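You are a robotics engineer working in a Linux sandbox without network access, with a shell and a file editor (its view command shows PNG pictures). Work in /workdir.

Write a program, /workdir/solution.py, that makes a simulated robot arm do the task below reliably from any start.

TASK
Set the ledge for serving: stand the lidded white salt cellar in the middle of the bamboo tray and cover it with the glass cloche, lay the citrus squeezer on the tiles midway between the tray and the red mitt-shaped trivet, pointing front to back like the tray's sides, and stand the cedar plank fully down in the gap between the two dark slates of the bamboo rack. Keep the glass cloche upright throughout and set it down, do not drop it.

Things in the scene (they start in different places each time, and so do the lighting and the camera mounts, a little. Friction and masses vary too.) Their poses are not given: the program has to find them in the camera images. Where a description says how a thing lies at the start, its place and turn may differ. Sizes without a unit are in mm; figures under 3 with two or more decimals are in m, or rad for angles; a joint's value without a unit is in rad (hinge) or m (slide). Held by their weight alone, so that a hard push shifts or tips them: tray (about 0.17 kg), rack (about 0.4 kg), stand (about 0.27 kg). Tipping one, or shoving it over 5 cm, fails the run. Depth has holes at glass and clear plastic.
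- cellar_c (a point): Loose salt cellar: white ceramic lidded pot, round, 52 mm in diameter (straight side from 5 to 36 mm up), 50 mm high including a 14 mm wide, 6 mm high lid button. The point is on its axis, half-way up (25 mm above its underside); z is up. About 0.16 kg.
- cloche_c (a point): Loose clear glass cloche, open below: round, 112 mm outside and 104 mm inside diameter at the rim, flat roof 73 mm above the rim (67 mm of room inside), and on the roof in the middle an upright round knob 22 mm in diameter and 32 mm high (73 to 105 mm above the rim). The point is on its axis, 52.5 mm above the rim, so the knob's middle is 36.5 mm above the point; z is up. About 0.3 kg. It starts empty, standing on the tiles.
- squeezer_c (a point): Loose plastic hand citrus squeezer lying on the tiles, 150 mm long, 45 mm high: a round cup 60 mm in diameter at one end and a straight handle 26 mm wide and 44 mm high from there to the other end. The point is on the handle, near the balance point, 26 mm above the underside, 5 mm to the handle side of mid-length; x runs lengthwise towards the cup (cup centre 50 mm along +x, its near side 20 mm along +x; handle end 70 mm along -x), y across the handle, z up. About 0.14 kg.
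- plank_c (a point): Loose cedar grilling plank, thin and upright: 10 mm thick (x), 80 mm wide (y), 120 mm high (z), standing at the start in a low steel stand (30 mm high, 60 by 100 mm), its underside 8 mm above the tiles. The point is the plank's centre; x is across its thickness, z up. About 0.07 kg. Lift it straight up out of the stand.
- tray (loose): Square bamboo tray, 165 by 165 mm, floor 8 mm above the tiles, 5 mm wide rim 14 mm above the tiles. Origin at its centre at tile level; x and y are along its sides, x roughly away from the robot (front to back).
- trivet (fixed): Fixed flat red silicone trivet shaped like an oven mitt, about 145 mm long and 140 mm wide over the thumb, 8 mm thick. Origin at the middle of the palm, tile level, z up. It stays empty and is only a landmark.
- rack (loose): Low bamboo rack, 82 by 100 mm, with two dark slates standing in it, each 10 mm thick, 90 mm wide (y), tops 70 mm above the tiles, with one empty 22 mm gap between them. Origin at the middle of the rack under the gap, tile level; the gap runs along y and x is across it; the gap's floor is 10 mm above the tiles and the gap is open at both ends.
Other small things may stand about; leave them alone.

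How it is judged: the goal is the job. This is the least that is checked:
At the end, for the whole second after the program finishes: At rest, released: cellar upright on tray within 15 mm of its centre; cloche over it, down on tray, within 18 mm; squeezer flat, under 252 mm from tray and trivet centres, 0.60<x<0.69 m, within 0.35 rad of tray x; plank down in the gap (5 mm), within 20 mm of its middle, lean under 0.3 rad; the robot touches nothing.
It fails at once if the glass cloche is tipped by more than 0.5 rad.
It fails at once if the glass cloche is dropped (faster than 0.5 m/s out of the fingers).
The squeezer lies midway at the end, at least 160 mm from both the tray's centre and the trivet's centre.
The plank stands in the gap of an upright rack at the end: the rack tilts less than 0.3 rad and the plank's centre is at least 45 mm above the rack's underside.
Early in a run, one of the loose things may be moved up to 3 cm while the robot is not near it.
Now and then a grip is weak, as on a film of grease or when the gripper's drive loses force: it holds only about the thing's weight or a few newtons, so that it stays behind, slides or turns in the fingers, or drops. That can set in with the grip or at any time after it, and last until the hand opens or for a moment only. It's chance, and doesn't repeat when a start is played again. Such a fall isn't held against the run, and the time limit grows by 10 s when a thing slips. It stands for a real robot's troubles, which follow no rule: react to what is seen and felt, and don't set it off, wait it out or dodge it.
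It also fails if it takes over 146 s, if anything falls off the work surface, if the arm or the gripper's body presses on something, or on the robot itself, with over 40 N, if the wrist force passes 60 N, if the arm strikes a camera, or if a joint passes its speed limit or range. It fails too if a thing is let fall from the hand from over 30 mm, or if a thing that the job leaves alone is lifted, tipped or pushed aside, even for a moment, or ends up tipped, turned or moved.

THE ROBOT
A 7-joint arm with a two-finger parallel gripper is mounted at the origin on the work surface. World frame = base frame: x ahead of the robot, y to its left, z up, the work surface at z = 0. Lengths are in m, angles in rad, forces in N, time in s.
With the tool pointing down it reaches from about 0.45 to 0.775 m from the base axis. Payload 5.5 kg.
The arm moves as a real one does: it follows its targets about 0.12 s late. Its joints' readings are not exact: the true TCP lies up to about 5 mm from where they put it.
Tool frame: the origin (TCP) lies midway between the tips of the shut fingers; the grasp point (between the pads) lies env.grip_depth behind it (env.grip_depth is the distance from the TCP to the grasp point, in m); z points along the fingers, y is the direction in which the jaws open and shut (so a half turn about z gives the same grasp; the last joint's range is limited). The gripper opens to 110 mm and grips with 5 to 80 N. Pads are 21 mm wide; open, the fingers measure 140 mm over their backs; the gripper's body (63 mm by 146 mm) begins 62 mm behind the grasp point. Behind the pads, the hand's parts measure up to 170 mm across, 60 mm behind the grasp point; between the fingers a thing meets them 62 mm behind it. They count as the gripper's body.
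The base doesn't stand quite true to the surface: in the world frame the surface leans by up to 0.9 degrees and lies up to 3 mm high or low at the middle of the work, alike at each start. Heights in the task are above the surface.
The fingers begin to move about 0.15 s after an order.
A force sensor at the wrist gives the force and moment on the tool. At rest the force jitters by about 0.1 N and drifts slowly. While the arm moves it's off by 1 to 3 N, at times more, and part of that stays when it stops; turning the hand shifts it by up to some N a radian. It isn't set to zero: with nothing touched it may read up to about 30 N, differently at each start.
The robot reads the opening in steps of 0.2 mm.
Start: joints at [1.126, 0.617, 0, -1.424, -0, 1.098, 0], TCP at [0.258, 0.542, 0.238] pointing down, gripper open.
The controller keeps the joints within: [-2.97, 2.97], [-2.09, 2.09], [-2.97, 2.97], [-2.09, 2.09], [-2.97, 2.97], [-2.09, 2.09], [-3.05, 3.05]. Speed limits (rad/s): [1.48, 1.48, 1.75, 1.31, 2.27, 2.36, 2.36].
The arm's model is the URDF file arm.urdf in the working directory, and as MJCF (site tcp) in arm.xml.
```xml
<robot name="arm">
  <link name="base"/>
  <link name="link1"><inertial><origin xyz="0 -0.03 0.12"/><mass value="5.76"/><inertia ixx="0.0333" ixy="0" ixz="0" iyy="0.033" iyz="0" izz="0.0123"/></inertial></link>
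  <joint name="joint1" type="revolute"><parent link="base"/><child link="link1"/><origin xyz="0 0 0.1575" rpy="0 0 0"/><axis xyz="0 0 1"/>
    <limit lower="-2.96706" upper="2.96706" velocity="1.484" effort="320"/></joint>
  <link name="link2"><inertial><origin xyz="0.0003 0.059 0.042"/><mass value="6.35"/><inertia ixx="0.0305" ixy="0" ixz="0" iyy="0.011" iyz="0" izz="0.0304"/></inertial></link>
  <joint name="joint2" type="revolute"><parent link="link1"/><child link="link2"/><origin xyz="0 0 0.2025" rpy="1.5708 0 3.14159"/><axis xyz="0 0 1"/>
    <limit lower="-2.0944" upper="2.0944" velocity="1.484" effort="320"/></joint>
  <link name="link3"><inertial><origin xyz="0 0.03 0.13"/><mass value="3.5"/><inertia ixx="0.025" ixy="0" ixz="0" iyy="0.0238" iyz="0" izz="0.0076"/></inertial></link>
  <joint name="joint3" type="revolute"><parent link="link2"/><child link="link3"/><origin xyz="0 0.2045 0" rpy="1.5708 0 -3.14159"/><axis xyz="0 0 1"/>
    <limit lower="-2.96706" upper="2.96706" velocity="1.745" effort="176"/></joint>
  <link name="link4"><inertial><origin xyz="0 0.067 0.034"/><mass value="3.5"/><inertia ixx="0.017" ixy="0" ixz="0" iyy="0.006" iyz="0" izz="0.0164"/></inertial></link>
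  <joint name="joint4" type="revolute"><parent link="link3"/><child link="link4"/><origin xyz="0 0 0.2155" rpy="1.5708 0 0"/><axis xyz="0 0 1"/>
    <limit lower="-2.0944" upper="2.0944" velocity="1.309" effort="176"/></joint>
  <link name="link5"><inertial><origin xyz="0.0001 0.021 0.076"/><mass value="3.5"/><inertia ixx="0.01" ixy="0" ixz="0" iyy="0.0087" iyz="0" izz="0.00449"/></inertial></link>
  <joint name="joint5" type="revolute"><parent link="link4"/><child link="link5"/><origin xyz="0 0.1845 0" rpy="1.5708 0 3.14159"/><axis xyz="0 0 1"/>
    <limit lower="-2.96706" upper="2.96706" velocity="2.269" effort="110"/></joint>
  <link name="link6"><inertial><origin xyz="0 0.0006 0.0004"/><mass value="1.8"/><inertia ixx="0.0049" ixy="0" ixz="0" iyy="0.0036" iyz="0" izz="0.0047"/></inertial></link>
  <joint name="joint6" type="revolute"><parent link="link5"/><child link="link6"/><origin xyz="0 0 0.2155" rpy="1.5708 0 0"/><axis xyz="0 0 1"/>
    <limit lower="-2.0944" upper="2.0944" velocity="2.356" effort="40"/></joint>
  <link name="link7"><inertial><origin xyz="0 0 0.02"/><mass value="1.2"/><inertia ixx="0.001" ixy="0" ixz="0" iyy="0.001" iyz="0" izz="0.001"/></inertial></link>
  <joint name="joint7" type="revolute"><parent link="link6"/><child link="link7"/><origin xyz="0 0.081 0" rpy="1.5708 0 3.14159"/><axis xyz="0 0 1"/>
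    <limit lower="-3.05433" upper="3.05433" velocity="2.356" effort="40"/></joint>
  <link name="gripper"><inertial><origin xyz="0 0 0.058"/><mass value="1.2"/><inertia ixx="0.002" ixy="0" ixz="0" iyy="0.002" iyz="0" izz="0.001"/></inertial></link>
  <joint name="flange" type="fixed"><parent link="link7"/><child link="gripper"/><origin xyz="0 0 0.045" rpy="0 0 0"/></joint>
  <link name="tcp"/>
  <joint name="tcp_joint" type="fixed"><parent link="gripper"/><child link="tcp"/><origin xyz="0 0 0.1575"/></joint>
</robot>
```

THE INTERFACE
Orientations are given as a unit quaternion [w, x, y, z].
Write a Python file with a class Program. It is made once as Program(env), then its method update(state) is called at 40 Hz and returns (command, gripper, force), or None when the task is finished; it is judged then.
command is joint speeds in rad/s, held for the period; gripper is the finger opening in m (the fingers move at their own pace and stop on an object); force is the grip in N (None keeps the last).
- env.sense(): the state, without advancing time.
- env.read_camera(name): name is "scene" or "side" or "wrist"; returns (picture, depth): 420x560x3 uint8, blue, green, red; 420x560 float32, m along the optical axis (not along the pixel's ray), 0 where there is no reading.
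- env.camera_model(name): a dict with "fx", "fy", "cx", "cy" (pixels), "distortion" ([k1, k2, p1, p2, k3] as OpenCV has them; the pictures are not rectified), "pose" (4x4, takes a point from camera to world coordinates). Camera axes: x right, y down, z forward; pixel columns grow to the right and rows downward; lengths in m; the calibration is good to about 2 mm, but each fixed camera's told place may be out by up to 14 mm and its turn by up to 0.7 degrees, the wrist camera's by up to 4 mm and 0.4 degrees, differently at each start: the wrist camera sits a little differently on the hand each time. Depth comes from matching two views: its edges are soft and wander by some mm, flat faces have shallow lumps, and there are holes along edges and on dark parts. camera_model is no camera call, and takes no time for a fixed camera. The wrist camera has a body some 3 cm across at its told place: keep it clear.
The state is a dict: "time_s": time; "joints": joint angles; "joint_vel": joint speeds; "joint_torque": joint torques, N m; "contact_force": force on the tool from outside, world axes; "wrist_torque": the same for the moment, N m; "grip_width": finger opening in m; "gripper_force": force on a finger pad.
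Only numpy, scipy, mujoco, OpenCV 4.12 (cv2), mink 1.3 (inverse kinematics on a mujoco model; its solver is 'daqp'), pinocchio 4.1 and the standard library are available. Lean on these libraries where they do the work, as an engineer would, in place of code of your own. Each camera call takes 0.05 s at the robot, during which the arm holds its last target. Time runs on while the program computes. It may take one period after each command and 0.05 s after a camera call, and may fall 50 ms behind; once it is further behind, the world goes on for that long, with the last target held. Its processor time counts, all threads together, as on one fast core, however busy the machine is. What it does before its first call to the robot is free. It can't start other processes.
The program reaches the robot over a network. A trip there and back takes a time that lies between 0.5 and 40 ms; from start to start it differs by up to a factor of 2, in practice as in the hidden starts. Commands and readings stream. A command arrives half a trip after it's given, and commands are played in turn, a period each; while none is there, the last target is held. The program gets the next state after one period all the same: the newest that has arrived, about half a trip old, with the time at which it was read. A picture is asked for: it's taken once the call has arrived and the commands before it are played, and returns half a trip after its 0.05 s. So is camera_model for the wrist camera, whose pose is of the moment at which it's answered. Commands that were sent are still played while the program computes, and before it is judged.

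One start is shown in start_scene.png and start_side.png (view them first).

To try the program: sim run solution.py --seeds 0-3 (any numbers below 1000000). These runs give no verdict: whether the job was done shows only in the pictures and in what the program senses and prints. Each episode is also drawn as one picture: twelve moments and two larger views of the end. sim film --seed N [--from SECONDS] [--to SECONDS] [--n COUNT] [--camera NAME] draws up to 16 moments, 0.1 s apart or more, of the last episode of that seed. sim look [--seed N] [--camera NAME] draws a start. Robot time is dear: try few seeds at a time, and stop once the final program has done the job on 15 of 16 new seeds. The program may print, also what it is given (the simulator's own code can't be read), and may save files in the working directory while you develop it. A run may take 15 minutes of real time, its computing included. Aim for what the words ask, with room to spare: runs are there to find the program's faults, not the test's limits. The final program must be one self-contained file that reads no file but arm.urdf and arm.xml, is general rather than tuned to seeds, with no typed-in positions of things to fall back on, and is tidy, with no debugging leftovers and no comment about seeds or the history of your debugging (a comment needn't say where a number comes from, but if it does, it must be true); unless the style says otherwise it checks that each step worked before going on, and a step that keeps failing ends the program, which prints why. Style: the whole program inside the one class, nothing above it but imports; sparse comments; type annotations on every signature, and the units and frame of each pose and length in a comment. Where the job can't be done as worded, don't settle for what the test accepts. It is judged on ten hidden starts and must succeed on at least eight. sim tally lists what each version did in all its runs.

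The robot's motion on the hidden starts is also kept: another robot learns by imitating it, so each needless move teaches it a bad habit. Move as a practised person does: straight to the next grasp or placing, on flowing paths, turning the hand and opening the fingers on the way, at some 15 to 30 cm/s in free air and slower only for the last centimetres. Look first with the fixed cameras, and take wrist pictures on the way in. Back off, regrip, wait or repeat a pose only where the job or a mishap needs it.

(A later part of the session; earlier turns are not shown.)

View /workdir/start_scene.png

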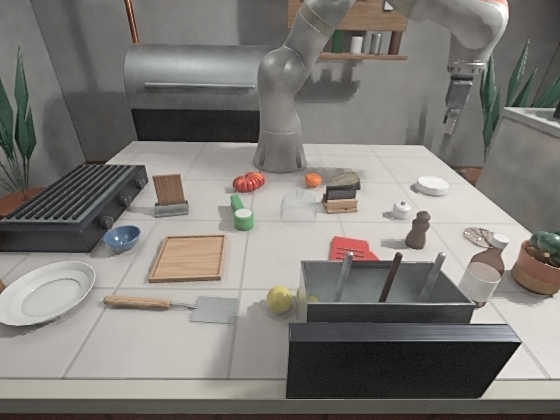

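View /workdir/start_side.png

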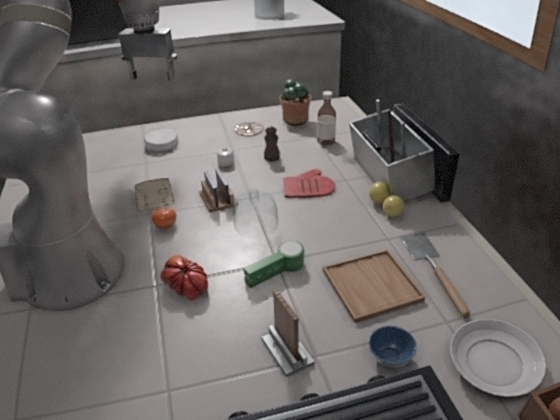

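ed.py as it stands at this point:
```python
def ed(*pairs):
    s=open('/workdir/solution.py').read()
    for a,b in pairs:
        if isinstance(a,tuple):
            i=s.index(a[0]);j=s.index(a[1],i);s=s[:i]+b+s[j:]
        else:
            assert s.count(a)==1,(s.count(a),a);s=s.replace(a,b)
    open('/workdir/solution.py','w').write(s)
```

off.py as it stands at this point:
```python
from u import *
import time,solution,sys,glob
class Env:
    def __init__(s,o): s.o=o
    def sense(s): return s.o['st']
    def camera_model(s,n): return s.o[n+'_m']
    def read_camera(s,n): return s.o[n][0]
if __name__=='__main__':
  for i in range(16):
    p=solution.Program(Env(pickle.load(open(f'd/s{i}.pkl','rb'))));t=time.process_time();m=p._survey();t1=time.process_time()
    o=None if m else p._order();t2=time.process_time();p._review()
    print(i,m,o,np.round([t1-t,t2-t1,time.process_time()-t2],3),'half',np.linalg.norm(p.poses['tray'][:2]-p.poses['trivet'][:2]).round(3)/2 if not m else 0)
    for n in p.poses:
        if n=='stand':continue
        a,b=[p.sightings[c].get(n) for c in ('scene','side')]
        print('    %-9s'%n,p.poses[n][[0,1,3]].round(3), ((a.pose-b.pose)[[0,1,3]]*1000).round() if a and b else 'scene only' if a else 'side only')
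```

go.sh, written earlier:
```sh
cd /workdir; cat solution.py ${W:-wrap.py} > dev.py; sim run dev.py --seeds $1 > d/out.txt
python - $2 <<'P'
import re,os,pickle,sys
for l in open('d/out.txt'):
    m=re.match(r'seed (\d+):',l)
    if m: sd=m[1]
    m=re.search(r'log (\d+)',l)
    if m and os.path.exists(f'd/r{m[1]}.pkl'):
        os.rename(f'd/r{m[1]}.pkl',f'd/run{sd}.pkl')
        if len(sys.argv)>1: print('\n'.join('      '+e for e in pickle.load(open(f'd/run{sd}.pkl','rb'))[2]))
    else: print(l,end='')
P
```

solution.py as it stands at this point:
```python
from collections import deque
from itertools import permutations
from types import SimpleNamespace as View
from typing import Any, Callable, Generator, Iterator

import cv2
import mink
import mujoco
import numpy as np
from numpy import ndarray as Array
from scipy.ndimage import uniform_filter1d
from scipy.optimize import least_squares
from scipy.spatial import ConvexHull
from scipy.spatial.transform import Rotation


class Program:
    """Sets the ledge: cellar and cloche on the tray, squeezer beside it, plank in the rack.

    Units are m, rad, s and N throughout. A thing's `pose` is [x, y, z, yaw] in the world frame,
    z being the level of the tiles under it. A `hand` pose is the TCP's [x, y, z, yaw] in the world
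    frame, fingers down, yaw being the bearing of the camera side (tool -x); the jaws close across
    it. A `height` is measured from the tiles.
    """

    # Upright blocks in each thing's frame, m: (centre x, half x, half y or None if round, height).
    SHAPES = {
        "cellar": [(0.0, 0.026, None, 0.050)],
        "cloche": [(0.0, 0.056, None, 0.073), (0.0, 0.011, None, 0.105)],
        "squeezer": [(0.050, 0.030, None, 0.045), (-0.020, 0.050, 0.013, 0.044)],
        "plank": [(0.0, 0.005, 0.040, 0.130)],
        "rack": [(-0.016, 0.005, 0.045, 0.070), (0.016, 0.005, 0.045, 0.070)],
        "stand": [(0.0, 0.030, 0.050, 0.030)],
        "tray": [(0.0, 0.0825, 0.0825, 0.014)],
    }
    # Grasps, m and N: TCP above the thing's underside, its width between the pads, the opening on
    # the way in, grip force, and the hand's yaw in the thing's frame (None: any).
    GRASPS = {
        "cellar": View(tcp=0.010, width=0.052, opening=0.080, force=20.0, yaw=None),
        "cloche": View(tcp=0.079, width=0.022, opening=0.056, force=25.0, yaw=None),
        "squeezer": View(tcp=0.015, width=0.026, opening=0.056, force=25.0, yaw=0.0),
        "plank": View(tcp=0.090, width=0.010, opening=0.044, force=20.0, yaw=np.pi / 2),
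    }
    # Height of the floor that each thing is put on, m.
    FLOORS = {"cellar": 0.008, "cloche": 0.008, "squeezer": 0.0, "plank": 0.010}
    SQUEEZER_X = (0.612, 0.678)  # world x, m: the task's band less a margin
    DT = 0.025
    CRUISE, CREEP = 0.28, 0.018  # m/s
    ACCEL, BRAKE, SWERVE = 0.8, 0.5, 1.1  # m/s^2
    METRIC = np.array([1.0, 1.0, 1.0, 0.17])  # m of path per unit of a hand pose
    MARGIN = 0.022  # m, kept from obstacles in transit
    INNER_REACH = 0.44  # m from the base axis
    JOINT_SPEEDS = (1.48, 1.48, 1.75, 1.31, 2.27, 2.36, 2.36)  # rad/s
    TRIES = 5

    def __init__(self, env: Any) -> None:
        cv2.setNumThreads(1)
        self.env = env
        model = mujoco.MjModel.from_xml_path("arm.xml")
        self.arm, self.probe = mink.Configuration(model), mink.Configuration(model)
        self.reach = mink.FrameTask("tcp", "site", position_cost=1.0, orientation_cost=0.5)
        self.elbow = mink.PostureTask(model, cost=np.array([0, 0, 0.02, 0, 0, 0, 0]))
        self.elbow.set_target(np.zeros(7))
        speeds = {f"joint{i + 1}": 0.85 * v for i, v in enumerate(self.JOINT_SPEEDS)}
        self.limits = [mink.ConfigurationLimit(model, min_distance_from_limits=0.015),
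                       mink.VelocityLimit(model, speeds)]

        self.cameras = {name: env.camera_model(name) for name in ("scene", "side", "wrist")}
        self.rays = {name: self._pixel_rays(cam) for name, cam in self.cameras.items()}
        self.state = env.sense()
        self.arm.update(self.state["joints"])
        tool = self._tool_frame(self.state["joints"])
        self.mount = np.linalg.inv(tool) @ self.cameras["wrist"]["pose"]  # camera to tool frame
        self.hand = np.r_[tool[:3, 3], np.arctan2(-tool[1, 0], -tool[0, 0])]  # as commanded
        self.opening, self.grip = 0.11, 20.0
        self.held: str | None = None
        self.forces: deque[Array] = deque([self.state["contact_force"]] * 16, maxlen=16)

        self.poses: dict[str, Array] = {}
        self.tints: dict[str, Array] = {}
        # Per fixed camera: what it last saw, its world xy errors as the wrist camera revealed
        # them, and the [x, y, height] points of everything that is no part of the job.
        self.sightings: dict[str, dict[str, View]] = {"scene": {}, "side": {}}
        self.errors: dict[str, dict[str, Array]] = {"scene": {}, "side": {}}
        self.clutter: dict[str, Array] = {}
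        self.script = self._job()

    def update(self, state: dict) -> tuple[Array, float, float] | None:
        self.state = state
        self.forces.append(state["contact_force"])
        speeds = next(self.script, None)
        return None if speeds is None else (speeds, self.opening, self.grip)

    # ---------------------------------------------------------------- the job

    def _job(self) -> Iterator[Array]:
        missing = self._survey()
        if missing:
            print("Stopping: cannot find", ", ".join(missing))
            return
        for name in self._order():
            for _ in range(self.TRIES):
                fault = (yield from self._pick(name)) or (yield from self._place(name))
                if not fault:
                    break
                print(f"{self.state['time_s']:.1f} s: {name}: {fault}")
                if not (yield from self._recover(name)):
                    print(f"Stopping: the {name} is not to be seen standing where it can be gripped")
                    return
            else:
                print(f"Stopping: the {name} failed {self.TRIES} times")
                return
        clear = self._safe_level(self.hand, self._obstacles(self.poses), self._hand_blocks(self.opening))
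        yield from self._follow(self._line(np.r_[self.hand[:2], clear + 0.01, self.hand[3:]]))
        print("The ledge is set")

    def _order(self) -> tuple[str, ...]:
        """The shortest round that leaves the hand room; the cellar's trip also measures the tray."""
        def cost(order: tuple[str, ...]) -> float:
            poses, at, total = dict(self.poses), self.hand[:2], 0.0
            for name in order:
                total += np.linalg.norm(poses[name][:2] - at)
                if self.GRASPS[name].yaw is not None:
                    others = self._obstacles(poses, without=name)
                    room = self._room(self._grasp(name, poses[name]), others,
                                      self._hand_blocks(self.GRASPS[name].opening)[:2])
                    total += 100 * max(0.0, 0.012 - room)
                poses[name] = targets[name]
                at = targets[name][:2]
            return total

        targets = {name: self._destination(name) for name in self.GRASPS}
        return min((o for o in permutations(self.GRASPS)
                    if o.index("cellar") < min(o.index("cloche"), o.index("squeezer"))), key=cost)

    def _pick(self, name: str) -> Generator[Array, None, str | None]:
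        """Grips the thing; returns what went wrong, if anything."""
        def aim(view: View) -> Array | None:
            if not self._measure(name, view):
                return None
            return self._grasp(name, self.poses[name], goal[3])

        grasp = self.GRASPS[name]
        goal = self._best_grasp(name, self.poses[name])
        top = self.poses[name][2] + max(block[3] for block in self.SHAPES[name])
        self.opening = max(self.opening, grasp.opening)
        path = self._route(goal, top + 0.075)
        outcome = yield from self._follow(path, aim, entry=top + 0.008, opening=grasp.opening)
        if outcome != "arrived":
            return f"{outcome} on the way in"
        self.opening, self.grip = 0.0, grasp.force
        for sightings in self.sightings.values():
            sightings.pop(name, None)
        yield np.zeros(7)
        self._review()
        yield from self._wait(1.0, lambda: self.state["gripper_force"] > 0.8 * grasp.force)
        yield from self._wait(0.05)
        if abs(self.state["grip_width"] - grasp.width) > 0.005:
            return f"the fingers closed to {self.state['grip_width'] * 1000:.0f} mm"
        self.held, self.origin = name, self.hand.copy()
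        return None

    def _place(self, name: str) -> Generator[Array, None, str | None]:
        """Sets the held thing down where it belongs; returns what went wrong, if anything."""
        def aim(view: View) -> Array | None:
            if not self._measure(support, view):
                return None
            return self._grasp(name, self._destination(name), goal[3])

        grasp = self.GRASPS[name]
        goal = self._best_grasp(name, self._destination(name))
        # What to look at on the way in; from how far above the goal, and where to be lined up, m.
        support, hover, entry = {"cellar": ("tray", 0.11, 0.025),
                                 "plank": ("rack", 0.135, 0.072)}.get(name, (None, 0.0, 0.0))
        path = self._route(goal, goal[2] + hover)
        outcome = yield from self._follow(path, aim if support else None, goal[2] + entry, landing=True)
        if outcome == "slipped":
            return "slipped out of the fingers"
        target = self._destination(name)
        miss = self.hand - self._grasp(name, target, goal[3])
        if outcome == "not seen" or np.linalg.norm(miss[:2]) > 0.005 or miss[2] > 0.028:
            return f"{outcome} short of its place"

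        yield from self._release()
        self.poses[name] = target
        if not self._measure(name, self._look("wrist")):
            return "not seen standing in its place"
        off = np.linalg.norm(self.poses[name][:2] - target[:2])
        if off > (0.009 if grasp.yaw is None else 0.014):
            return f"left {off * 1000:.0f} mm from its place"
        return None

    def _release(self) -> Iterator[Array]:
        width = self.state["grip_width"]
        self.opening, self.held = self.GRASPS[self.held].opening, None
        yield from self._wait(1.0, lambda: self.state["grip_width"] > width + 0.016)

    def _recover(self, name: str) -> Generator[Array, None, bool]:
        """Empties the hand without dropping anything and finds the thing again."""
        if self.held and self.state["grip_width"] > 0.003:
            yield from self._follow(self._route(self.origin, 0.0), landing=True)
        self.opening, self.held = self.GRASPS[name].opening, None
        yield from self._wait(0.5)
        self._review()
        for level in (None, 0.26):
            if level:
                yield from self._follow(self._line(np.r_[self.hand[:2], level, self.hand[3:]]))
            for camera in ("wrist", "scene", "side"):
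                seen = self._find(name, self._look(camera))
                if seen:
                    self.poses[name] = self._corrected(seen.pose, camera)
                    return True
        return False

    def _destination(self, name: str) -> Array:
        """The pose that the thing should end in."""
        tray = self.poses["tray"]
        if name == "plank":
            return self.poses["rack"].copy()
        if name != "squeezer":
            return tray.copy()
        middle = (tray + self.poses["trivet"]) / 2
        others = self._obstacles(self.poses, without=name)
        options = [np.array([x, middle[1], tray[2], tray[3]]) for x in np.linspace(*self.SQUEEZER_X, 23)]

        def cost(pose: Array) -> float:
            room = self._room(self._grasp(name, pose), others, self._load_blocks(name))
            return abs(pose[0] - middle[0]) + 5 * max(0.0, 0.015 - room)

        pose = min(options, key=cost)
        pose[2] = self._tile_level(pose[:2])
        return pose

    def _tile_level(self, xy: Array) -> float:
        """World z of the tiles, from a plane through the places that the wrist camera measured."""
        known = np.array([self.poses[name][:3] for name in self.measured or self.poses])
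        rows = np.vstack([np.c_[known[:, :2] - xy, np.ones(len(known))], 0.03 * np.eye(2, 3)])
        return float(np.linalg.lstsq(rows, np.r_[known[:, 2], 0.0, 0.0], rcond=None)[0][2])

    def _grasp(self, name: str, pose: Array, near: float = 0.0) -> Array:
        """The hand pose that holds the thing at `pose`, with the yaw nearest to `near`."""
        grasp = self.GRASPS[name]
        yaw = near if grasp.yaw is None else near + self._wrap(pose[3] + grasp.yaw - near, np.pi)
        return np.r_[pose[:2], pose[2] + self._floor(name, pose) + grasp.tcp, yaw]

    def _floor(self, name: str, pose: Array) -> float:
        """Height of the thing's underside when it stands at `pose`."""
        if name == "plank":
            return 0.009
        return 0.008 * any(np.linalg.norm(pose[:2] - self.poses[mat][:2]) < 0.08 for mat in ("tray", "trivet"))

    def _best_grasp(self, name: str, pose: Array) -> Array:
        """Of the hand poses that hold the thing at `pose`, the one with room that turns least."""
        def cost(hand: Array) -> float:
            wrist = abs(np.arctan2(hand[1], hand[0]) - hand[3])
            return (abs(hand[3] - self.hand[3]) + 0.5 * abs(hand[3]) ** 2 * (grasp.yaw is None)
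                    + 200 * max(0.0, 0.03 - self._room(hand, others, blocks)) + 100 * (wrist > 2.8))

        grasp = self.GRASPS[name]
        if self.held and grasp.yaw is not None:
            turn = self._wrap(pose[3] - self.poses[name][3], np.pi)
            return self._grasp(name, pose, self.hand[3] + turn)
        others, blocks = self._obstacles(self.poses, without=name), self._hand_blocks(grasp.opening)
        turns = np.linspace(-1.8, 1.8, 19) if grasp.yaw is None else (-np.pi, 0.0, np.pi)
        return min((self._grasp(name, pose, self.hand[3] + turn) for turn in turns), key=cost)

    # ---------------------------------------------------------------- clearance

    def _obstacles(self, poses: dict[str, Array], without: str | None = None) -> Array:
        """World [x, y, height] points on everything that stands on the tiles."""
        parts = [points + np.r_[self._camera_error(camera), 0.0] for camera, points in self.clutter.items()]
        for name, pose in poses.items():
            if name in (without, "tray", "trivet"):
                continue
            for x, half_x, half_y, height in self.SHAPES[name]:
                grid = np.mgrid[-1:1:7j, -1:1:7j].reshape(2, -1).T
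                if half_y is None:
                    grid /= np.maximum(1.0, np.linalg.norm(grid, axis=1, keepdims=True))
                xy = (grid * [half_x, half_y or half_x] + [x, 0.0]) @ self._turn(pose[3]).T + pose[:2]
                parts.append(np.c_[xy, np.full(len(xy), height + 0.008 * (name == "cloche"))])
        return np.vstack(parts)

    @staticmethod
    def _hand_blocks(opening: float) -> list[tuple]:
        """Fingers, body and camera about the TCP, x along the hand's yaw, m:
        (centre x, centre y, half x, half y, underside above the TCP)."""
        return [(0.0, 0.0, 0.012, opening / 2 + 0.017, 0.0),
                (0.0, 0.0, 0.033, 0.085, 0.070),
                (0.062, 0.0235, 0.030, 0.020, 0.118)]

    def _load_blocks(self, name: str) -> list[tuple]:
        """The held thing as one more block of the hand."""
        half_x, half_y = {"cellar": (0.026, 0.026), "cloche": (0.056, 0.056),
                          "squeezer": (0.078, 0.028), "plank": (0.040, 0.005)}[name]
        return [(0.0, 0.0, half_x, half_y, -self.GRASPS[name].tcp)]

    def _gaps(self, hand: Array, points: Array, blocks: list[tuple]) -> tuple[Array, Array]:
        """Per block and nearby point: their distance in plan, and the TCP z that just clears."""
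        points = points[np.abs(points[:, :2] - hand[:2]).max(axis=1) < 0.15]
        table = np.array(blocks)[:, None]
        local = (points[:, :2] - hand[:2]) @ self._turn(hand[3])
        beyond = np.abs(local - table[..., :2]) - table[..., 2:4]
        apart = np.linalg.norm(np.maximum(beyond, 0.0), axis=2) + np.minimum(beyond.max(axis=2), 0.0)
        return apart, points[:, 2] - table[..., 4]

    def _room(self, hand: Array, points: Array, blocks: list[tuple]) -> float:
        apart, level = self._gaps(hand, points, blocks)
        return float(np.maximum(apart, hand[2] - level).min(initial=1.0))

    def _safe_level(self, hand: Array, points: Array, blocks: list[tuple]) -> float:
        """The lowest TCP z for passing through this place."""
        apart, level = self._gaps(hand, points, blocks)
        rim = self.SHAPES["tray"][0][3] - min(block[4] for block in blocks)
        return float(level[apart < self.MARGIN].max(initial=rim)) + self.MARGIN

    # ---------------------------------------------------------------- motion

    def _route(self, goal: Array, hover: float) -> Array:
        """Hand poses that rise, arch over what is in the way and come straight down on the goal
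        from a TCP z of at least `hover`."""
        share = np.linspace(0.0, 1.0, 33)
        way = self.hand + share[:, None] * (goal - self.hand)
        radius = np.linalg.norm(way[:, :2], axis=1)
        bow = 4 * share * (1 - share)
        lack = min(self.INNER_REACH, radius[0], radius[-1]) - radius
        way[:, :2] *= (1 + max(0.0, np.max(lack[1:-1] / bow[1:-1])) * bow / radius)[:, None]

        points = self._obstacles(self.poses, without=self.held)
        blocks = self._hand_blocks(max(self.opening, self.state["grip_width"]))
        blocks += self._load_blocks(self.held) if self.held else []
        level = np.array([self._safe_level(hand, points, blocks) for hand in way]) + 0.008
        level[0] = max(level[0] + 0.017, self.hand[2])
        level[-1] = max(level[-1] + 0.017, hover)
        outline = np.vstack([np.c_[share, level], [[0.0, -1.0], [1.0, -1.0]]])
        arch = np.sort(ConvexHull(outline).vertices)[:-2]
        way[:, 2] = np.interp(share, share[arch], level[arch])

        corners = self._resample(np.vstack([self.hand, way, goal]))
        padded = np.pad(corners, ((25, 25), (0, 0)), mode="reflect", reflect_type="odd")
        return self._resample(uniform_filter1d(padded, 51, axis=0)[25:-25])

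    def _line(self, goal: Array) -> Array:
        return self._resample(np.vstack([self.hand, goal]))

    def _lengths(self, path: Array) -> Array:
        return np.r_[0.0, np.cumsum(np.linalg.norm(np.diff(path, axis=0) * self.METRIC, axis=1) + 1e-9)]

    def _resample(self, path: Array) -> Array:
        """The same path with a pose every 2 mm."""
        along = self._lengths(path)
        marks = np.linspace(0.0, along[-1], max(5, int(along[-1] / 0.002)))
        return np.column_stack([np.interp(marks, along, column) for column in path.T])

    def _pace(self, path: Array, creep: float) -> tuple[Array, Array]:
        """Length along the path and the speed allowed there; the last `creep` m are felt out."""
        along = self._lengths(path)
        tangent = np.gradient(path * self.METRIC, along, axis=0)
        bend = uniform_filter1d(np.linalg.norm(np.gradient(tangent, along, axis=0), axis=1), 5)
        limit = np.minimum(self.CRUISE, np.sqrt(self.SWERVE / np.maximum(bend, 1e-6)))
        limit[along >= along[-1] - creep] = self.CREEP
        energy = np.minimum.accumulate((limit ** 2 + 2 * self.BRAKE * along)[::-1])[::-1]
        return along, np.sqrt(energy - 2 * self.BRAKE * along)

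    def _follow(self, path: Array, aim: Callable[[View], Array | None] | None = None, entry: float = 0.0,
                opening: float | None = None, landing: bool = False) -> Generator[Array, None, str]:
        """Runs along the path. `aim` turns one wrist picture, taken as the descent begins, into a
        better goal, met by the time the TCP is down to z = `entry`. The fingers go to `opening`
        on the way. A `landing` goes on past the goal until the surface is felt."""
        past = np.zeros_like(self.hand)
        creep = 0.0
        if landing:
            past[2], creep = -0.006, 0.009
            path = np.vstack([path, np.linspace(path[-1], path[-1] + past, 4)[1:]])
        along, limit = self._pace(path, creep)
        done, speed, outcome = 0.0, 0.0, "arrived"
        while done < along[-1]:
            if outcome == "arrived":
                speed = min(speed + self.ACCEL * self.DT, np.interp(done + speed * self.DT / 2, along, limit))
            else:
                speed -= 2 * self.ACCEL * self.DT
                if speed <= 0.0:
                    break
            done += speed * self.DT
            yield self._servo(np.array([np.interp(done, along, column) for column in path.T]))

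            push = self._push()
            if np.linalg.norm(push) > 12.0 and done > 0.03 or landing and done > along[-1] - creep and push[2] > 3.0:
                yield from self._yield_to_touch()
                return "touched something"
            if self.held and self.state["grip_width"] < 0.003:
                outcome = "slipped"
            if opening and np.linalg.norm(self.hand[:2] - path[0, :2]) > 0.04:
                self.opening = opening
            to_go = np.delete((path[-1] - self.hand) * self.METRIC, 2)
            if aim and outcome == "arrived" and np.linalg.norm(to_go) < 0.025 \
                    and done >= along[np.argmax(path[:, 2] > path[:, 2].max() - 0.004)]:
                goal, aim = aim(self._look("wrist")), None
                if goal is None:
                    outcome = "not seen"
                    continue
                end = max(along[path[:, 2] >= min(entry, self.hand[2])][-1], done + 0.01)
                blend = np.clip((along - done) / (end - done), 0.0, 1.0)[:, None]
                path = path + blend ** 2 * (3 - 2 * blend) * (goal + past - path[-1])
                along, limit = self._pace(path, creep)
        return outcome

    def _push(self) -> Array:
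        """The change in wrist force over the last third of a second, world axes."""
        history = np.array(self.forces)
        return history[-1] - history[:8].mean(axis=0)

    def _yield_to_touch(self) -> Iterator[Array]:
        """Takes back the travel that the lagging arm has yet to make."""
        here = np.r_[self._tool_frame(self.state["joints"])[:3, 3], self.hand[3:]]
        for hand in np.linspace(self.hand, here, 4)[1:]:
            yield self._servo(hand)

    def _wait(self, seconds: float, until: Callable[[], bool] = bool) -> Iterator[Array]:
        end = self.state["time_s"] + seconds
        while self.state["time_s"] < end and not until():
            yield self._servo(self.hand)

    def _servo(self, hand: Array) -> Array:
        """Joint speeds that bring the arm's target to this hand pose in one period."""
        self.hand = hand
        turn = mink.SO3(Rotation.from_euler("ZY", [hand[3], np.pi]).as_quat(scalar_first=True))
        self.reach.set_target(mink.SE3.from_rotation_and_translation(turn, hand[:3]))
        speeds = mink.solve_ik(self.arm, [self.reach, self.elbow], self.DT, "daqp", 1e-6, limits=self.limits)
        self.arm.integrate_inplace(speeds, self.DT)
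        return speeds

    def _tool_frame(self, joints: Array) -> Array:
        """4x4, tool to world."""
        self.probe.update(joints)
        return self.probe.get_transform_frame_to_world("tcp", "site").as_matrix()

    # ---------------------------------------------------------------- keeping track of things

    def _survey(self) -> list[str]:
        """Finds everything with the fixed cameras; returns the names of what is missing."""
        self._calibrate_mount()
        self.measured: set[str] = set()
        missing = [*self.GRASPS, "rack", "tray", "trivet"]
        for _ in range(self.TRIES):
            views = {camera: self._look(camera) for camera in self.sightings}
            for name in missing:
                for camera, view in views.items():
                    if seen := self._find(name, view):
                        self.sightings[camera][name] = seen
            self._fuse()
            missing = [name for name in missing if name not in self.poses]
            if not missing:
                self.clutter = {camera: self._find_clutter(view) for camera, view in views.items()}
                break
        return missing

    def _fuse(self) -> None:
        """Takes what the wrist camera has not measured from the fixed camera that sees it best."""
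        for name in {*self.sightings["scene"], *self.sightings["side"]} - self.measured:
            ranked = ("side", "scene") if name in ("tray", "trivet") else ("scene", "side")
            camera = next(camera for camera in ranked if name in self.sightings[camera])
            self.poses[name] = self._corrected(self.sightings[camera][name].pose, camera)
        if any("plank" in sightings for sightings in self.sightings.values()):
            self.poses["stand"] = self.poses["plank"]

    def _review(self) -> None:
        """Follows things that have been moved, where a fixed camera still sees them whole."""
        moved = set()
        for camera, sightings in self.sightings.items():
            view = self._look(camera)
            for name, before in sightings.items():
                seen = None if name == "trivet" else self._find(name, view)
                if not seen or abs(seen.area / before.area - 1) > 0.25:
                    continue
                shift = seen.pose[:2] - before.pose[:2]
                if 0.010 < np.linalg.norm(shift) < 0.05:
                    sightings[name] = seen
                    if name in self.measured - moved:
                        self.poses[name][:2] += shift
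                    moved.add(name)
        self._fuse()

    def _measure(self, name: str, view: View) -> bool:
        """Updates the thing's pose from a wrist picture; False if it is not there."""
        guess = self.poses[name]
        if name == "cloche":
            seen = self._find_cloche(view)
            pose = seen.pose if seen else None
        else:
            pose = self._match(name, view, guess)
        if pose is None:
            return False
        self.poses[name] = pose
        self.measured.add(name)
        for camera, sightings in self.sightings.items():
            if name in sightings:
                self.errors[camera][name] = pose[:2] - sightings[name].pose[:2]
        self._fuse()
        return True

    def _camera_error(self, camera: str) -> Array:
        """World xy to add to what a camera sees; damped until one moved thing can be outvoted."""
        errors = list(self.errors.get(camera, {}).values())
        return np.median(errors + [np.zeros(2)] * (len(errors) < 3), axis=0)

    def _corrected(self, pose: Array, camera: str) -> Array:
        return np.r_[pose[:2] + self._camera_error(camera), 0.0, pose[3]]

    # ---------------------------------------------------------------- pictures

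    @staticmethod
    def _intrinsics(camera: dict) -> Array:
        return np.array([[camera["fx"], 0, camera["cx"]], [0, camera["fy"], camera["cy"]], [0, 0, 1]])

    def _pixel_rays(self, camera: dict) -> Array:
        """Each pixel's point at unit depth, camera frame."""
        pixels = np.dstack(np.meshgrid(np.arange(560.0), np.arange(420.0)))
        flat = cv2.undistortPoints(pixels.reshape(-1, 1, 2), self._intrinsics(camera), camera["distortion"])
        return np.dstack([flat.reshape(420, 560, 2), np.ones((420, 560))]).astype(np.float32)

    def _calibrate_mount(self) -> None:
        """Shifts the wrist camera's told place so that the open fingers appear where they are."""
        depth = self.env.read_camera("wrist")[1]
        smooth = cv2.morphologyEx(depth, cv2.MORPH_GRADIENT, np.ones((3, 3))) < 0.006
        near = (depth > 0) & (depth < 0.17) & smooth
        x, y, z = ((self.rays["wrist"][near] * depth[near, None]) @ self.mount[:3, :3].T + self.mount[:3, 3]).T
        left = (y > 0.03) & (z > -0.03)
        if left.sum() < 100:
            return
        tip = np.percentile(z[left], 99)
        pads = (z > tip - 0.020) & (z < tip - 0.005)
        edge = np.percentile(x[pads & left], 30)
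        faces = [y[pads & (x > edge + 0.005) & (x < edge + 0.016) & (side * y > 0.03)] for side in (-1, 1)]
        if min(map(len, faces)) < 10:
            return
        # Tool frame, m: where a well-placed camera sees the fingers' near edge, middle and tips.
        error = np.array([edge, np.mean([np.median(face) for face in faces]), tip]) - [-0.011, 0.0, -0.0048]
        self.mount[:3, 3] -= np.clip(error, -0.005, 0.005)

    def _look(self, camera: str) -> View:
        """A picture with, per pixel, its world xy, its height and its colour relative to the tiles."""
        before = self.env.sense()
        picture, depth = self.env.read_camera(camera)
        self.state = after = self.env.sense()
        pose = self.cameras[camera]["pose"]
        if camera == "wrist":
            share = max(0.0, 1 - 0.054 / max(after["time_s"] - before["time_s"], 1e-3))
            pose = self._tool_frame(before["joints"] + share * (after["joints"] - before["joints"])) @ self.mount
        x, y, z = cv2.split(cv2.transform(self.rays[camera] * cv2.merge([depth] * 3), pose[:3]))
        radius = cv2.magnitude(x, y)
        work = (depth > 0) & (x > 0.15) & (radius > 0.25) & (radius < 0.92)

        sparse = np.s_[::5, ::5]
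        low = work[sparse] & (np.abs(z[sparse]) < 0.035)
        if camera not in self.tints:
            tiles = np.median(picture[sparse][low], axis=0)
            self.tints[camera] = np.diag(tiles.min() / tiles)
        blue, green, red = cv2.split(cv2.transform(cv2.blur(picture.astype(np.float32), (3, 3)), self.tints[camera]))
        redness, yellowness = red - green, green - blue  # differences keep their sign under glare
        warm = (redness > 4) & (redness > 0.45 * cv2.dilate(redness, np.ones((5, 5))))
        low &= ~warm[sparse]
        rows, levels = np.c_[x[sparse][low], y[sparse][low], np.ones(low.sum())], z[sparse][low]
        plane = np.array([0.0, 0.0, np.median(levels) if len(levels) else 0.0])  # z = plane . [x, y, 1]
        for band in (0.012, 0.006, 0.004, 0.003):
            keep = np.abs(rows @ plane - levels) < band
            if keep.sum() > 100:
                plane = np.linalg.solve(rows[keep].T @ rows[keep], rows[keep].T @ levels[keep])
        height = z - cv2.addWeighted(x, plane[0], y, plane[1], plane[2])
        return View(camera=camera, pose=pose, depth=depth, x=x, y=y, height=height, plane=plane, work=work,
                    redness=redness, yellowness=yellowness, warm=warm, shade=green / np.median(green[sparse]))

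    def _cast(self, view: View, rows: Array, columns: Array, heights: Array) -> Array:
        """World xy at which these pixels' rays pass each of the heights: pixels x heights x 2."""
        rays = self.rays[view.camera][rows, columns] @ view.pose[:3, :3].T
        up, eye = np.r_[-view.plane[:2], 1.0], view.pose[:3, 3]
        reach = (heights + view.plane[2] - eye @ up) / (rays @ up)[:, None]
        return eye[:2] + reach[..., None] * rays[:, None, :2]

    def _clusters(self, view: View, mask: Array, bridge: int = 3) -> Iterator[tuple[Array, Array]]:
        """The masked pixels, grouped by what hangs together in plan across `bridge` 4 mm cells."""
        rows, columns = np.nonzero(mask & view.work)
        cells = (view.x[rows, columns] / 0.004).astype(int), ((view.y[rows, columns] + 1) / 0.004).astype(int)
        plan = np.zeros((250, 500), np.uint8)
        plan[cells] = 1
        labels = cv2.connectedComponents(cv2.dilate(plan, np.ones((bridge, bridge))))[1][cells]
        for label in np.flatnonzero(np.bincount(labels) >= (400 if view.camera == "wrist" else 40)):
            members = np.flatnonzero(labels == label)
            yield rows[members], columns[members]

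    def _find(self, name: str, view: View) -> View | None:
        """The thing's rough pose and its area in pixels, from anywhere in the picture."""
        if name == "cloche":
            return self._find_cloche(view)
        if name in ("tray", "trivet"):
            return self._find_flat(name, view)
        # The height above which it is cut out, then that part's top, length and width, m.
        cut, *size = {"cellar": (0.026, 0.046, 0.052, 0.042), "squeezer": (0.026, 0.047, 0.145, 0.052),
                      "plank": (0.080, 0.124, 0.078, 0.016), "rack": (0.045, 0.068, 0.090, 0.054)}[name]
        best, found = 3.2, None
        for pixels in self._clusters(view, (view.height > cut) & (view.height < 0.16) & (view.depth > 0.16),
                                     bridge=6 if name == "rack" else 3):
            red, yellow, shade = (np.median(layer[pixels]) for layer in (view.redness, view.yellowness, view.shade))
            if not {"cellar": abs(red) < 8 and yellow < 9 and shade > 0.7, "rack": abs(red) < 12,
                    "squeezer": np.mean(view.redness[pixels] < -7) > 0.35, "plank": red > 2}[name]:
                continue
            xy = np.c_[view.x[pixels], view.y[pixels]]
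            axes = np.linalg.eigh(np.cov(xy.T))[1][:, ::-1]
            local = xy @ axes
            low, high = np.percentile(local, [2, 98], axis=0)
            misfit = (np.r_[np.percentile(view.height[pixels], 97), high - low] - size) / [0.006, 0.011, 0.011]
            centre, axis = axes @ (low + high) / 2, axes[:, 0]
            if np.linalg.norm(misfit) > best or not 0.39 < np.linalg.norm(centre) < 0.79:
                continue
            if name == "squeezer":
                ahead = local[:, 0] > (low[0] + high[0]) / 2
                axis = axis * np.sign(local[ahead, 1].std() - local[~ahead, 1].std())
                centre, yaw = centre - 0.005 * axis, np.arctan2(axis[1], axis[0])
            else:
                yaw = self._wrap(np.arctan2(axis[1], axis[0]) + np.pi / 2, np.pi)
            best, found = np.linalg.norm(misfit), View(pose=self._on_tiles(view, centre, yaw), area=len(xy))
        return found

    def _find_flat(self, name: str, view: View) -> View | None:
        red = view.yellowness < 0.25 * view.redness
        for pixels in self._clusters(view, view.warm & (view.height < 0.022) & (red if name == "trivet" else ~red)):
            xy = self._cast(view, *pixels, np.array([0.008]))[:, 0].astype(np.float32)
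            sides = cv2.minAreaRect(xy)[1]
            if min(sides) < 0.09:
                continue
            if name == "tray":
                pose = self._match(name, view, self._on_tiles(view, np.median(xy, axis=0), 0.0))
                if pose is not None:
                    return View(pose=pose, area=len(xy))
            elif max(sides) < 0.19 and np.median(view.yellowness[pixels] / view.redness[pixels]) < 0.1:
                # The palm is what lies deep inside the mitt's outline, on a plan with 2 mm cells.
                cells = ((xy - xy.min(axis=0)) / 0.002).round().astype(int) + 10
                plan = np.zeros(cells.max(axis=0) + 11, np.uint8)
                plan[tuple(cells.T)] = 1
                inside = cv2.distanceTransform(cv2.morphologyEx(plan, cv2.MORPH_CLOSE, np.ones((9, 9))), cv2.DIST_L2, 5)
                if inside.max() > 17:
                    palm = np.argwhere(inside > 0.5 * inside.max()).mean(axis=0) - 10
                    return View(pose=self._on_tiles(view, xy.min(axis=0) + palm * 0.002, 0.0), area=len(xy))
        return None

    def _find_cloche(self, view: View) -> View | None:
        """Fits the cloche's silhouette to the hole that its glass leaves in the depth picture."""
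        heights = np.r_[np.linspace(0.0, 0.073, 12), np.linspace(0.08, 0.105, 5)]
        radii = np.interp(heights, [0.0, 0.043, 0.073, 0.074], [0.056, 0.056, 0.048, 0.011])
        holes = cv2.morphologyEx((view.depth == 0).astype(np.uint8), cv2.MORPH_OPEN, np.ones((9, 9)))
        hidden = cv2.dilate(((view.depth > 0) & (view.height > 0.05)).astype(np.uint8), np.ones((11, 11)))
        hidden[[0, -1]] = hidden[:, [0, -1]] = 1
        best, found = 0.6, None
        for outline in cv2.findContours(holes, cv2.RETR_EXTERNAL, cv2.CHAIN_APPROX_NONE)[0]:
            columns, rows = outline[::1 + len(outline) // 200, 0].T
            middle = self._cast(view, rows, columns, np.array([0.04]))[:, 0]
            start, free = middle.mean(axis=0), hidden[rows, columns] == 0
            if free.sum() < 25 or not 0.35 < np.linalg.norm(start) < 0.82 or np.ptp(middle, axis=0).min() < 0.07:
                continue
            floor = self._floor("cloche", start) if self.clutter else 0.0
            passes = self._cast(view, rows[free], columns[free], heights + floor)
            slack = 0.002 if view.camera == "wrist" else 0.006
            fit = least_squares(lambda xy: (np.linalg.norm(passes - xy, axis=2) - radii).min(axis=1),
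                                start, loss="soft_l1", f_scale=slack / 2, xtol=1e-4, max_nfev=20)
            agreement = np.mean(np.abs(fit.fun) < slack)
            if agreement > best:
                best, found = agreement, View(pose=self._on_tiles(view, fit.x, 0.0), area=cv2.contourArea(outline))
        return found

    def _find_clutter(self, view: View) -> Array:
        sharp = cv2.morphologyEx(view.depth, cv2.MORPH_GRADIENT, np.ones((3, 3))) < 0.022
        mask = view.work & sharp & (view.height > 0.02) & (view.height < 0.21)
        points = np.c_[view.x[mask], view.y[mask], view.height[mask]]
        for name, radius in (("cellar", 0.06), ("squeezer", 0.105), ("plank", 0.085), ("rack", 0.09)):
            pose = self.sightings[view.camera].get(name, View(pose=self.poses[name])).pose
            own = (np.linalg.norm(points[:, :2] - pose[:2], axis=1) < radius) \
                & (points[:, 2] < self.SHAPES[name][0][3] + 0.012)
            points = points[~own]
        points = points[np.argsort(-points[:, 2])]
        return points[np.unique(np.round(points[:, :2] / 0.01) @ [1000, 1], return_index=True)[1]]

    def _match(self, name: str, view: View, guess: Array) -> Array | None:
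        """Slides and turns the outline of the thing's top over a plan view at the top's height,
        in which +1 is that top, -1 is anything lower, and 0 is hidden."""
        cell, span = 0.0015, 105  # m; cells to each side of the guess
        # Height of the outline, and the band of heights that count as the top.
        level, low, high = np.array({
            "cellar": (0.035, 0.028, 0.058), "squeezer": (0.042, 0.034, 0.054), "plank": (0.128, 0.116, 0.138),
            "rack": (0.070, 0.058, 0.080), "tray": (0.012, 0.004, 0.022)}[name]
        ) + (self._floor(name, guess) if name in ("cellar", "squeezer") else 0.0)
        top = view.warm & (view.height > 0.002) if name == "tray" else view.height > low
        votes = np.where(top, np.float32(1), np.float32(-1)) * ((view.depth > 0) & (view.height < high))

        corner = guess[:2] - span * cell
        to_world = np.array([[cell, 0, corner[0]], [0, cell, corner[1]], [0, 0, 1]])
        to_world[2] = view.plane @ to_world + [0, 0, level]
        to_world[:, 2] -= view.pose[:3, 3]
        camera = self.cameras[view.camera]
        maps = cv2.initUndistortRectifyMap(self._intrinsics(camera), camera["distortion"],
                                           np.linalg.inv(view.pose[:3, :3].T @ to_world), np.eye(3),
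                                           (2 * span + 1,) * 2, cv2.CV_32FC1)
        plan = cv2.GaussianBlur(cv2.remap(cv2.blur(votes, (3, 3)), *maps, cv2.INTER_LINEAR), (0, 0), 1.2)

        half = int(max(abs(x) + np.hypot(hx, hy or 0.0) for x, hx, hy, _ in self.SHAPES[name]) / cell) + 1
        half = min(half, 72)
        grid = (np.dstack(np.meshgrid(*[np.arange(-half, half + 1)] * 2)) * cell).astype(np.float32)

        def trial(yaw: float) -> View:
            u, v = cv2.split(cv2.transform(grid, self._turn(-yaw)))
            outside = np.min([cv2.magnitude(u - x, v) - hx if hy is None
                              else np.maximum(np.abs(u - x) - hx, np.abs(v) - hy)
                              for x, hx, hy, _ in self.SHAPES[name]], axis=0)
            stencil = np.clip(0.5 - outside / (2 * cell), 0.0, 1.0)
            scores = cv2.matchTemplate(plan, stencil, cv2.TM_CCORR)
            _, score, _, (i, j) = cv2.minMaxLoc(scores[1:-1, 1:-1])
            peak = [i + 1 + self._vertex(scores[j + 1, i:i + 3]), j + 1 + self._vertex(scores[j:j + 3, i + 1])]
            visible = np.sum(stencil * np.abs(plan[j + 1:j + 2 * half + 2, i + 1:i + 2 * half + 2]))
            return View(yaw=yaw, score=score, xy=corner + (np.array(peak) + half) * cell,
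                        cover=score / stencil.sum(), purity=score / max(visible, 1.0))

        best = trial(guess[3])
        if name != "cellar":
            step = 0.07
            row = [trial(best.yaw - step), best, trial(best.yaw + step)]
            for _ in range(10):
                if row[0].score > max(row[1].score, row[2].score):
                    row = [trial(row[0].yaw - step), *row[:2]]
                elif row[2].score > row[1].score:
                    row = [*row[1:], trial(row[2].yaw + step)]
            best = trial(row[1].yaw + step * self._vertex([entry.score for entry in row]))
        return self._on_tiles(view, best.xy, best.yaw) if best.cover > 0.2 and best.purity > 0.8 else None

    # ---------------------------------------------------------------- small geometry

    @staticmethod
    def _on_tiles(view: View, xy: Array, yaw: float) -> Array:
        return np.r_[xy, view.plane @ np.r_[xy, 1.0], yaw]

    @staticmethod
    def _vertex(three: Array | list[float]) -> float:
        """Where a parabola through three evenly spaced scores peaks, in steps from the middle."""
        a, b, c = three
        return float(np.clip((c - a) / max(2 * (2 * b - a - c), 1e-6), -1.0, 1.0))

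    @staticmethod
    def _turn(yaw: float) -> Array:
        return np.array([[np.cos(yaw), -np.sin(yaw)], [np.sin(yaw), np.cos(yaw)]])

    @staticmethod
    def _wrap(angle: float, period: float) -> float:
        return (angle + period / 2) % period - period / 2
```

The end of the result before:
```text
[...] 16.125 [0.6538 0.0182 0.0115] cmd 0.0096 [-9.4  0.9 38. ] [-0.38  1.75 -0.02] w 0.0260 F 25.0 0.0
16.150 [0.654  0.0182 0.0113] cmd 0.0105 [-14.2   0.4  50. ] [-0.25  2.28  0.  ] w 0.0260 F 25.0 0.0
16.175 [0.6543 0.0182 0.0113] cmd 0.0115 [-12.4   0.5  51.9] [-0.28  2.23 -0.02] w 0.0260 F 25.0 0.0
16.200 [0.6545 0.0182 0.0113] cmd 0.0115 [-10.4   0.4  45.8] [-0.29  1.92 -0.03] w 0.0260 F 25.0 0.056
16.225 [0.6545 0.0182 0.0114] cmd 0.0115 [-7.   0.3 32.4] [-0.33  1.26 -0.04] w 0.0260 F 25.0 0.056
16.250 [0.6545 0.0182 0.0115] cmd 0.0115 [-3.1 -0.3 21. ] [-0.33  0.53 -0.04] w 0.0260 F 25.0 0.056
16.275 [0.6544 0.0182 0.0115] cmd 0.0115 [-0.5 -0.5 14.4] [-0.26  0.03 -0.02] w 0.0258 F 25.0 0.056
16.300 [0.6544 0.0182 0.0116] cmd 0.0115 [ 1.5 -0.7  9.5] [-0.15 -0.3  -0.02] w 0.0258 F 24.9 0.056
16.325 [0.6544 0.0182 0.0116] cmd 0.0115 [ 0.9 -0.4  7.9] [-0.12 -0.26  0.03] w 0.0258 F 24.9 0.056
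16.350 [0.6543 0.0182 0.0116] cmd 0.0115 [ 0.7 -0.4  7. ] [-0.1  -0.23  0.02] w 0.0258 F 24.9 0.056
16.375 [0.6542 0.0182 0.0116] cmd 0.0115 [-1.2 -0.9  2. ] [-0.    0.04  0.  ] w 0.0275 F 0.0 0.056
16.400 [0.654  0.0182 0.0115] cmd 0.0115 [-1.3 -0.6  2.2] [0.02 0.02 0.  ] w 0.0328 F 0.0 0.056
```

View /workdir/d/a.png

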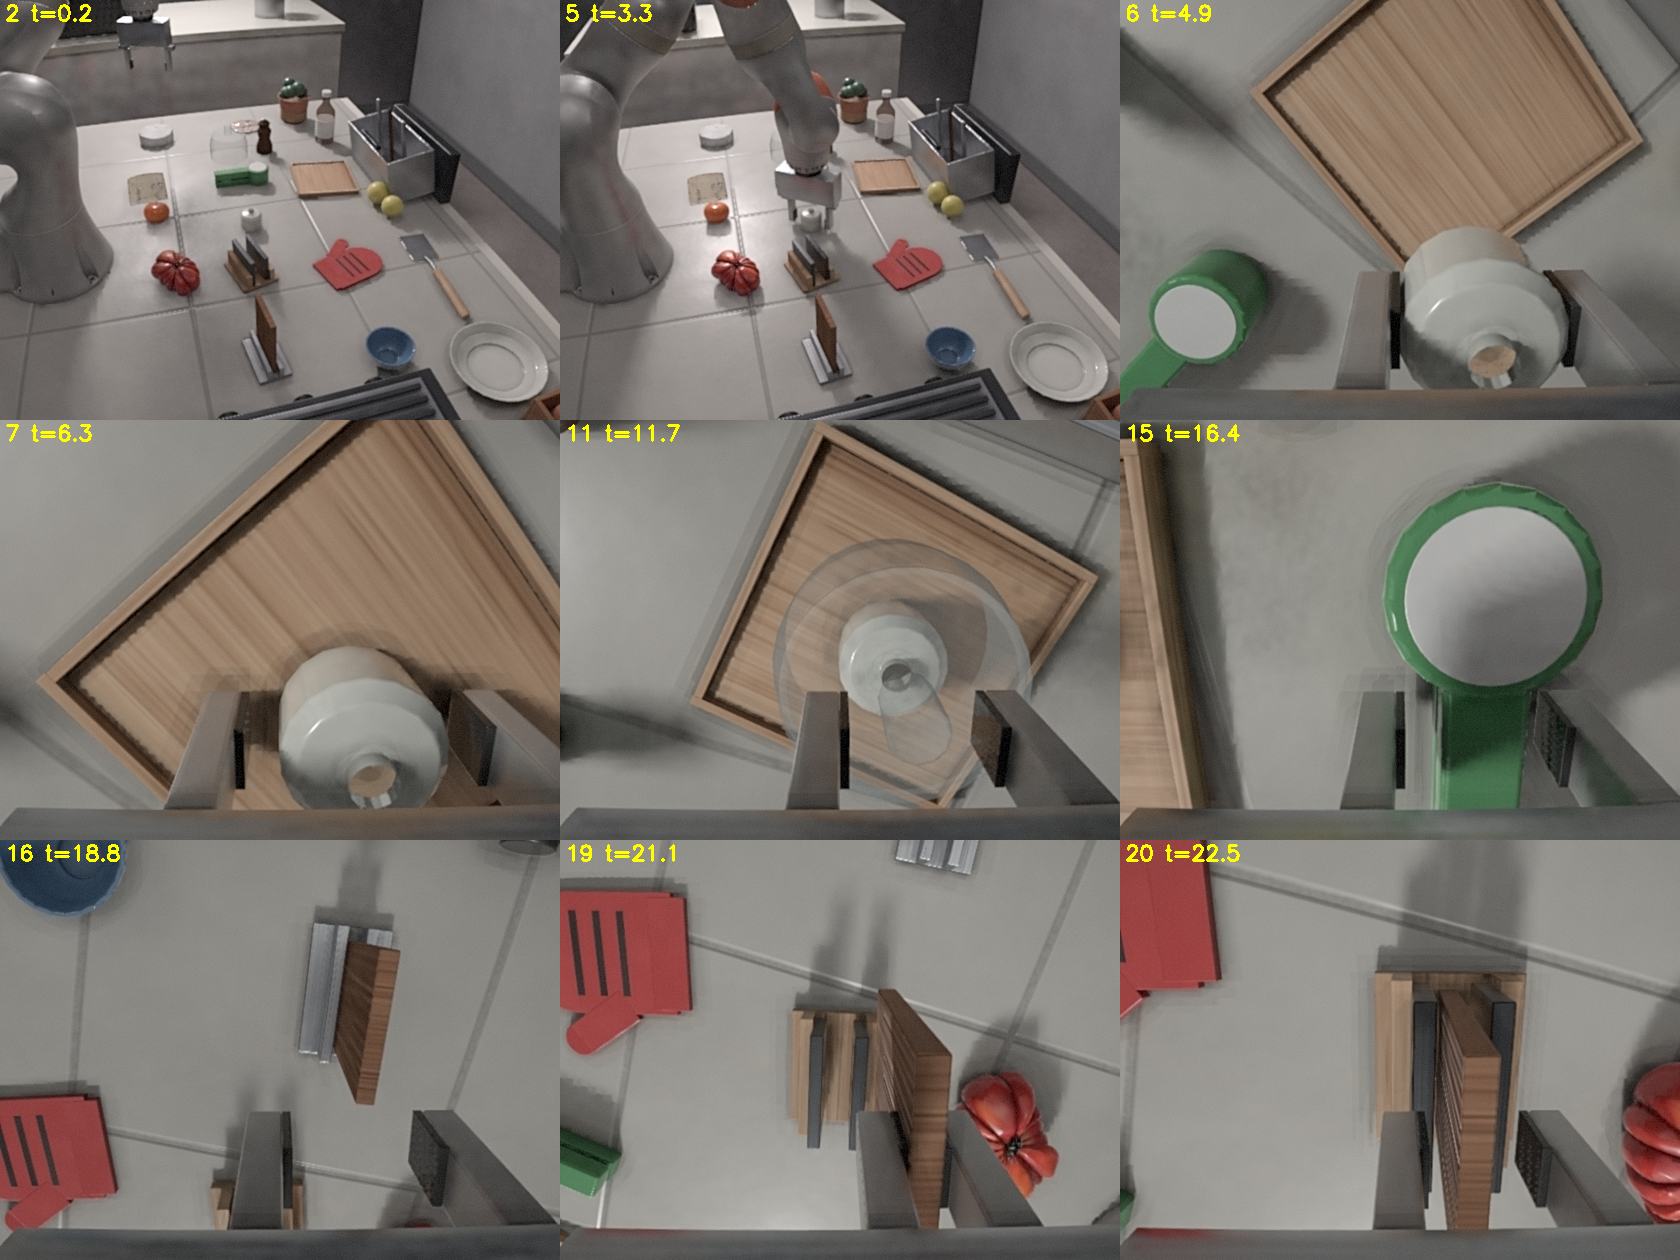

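```bash
cd /workdir; python - <<'E'
from ed import ed
ed((('    def _find_flat','    def _find_cloche'),'''    def _patches(self, view: View, colour: Array) -> Iterator[tuple[tuple[Array, Array], Array]]:
        """Broad, flat patches of a colour: their pixels and world xy."""
        for pixels in self._clusters(view, view.warm & colour & (view.height < 0.022)):
            xy = self._cast(view, *pixels, np.array([0.008]))[:, 0].astype(np.float32)
            if min(cv2.minAreaRect(xy)[1]) > 0.09 and np.linalg.norm(xy.mean(axis=0)) < 0.79:
                yield pixels, xy

    def _find_tray(self, view: View) -> View | None:
        for _, xy in self._patches(view, view.yellowness > 0.2 * view.redness):
            pose = self._match("tray", view, self._on_tiles(view, np.median(xy, axis=0), 0.0))
            if pose is not None:
                return View(pose=pose, area=len(xy))
        return None

    def _find_trivet(self, view: View) -> View | None:
        """The reddest patch of the right size; its palm is what lies deep inside its outline."""
        cell, best, found = 0.002, 0.0, None  # m
        for pixels, xy in self._patches(view, view.yellowness < 0.25 * view.redness):
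            cells = ((xy - xy.min(axis=0)) / cell).round().astype(int) + 10
            plan = np.zeros(cells.max(axis=0) + 11, np.uint8)
            plan[tuple(cells.T)] = 1
            plan = cv2.morphologyEx(plan, cv2.MORPH_CLOSE, np.ones((9, 9)))
            inside = cv2.distanceTransform(plan, cv2.DIST_L2, 5) * cell
            red, yellow = np.median(view.redness[pixels]), np.median(view.yellowness[pixels])
            if 0.034 < inside.max() < 0.07 and yellow < 0.1 * red and red * inside.max() > best:
                palm = xy.min(axis=0) + (np.argwhere(inside > 0.6 * inside.max()).mean(axis=0) - 10) * cell
                best, found = red * inside.max(), View(pose=self._on_tiles(view, palm, 0.0), area=len(xy))
        return found

'''),
(('        if name == "cloche":\n            return self._find_cloche','        # The height above which'),'''        finder = {"cloche": self._find_cloche, "tray": self._find_tray, "trivet": self._find_trivet}.get(name)
        if finder:
            return finder(view)
'''),
('0.28, 0.018','0.28, 0.012'),
('past[2], creep = -0.006, 0.009','past[2], creep = -0.006, 0.010'),
('''            if opening and np''','''            if landing and done > along[-1] - 0.07:
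                self.grip = self.LIGHT_GRIP
            if opening and np'''),
('    TRIES = 5','    LIGHT_GRIP = 9.0  # N, for the last centimetres: the pads give way before a touch gets hard\n    TRIES = 5'),
('''        options = [np.array([x, middle[1], tray[2], tray[3]]) for x in np.linspace(*self.SQUEEZER_X, 23)]
''','''        slant = (middle[0] - tray[0]) / (middle[1] - tray[1])
        options = [np.array([x, middle[1] - slant * (x - middle[0]), tray[2], tray[3]])
                   for x in np.linspace(*self.SQUEEZER_X, 23)]
'''))
E
python off.py | grep -E "^[0-9]" | cut -c1-8,65-; bash go.sh 1-6
```

```text
0 [] ('c5] half 0.178
1 [] ('c6] half 0.185
2 [] ('c4] half 0.2075
3 [] ('c5] half 0.211
4 [] ('c4] half 0.2045
5 [] ('c9] half 0.2335
6 [] ('c1] half 0.2065
7 [] ('c ] half 0.2455
8 [] ('p4] half 0.2125
9 [] ('c8] half 0.1975
10 [] ('84] half 0.21
11 [] ('76] half 0.213
12 [] ('9 ] half 0.2325
13 [] ('61] half 0.209
14 [] ('69] half 0.243
15 [] ('96] half 0.204
seed 1: ran (24.37 s, 0.31 s of it while the program computed)
  peaks (forces smoothed over 0.04 s; joint_speed as a share of its limit): {'wrist_N': 14.68, 'joint_speed': 0.76}
  printed:
    The ledge is set
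seed 2: ran (23.62 s, 0.18 s of it while the program computed)
  peaks (forces smoothed over 0.04 s; joint_speed as a share of its limit): {'wrist_N': 15.9, 'joint_speed': 0.67}
  printed:
    The ledge is set
seed 3: ran (24.44 s, 0.43 s of it while the program computed)
  peaks (forces smoothed over 0.04 s; joint_speed as a share of its limit): {'wrist_N': 16.3, 'joint_speed': 0.65}
  printed:
    The ledge is set
seed 4: ran (28.72 s, 0.28 s of it while the program computed)
  peaks (forces smoothed over 0.04 s; joint_speed as a share of its limit): {'wrist_N': 15.09, 'joint_speed': 0.7}
  printed:
    The ledge is set
seed 5: ran (25.9 s, 0.31 s of it while the program computed)
  peaks (forces smoothed over 0.04 s; joint_speed as a share of its limit): {'wrist_N': 18.78, 'joint_speed': 0.74}
  printed:
    The ledge is set
seed 6: stopped at 45.86 s: the program stopped with an error, or used up its computing time (45.86 s, 0.32 s of it while the program computed)
  peaks (forces smoothed over 0.04 s; joint_speed as a share of its limit): {'wrist_N': 16.51, 'joint_speed': 0.75}
  printed:
    Traceback (most recent call last):
      File "/workdir/dev.py", line 790, in update
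        pickle.dump((s.L,s.P,s.E,s.cameras,s.poses),open('d/r%d.pkl'%s.id,'wb'))
        ~~~~~~~~~~~^^^^^^^^^^^^^^^^^^^^^^^^^^^^^^^^^^^^^^^^^^^^^^^^^^^^^^^^^^^^^
    OSError: [Errno 27] File too large
    10.2 s: plank: not seen short of its place
    18.1 s: plank: not seen short of its place
    25.9 s: plank: not seen short of its place
    33.7 s: plank: not seen short of its place
    41.5 s: plank: not seen short of its place
    Stopping: the plank failed 5 times
seed 1 drawn, picture: /workdir/pics/film_24_1.png
seed 2 drawn, picture: /workdir/pics/film_24_2.png
seed 3 drawn, picture: /workdir/pics/film_24_3.png
seed 4 drawn, picture: /workdir/pics/film_24_4.png
seed 5 drawn, picture: /workdir/pics/film_24_5.png
seed 6 drawn, picture: /workdir/pics/film_24_6.png
6 run
```

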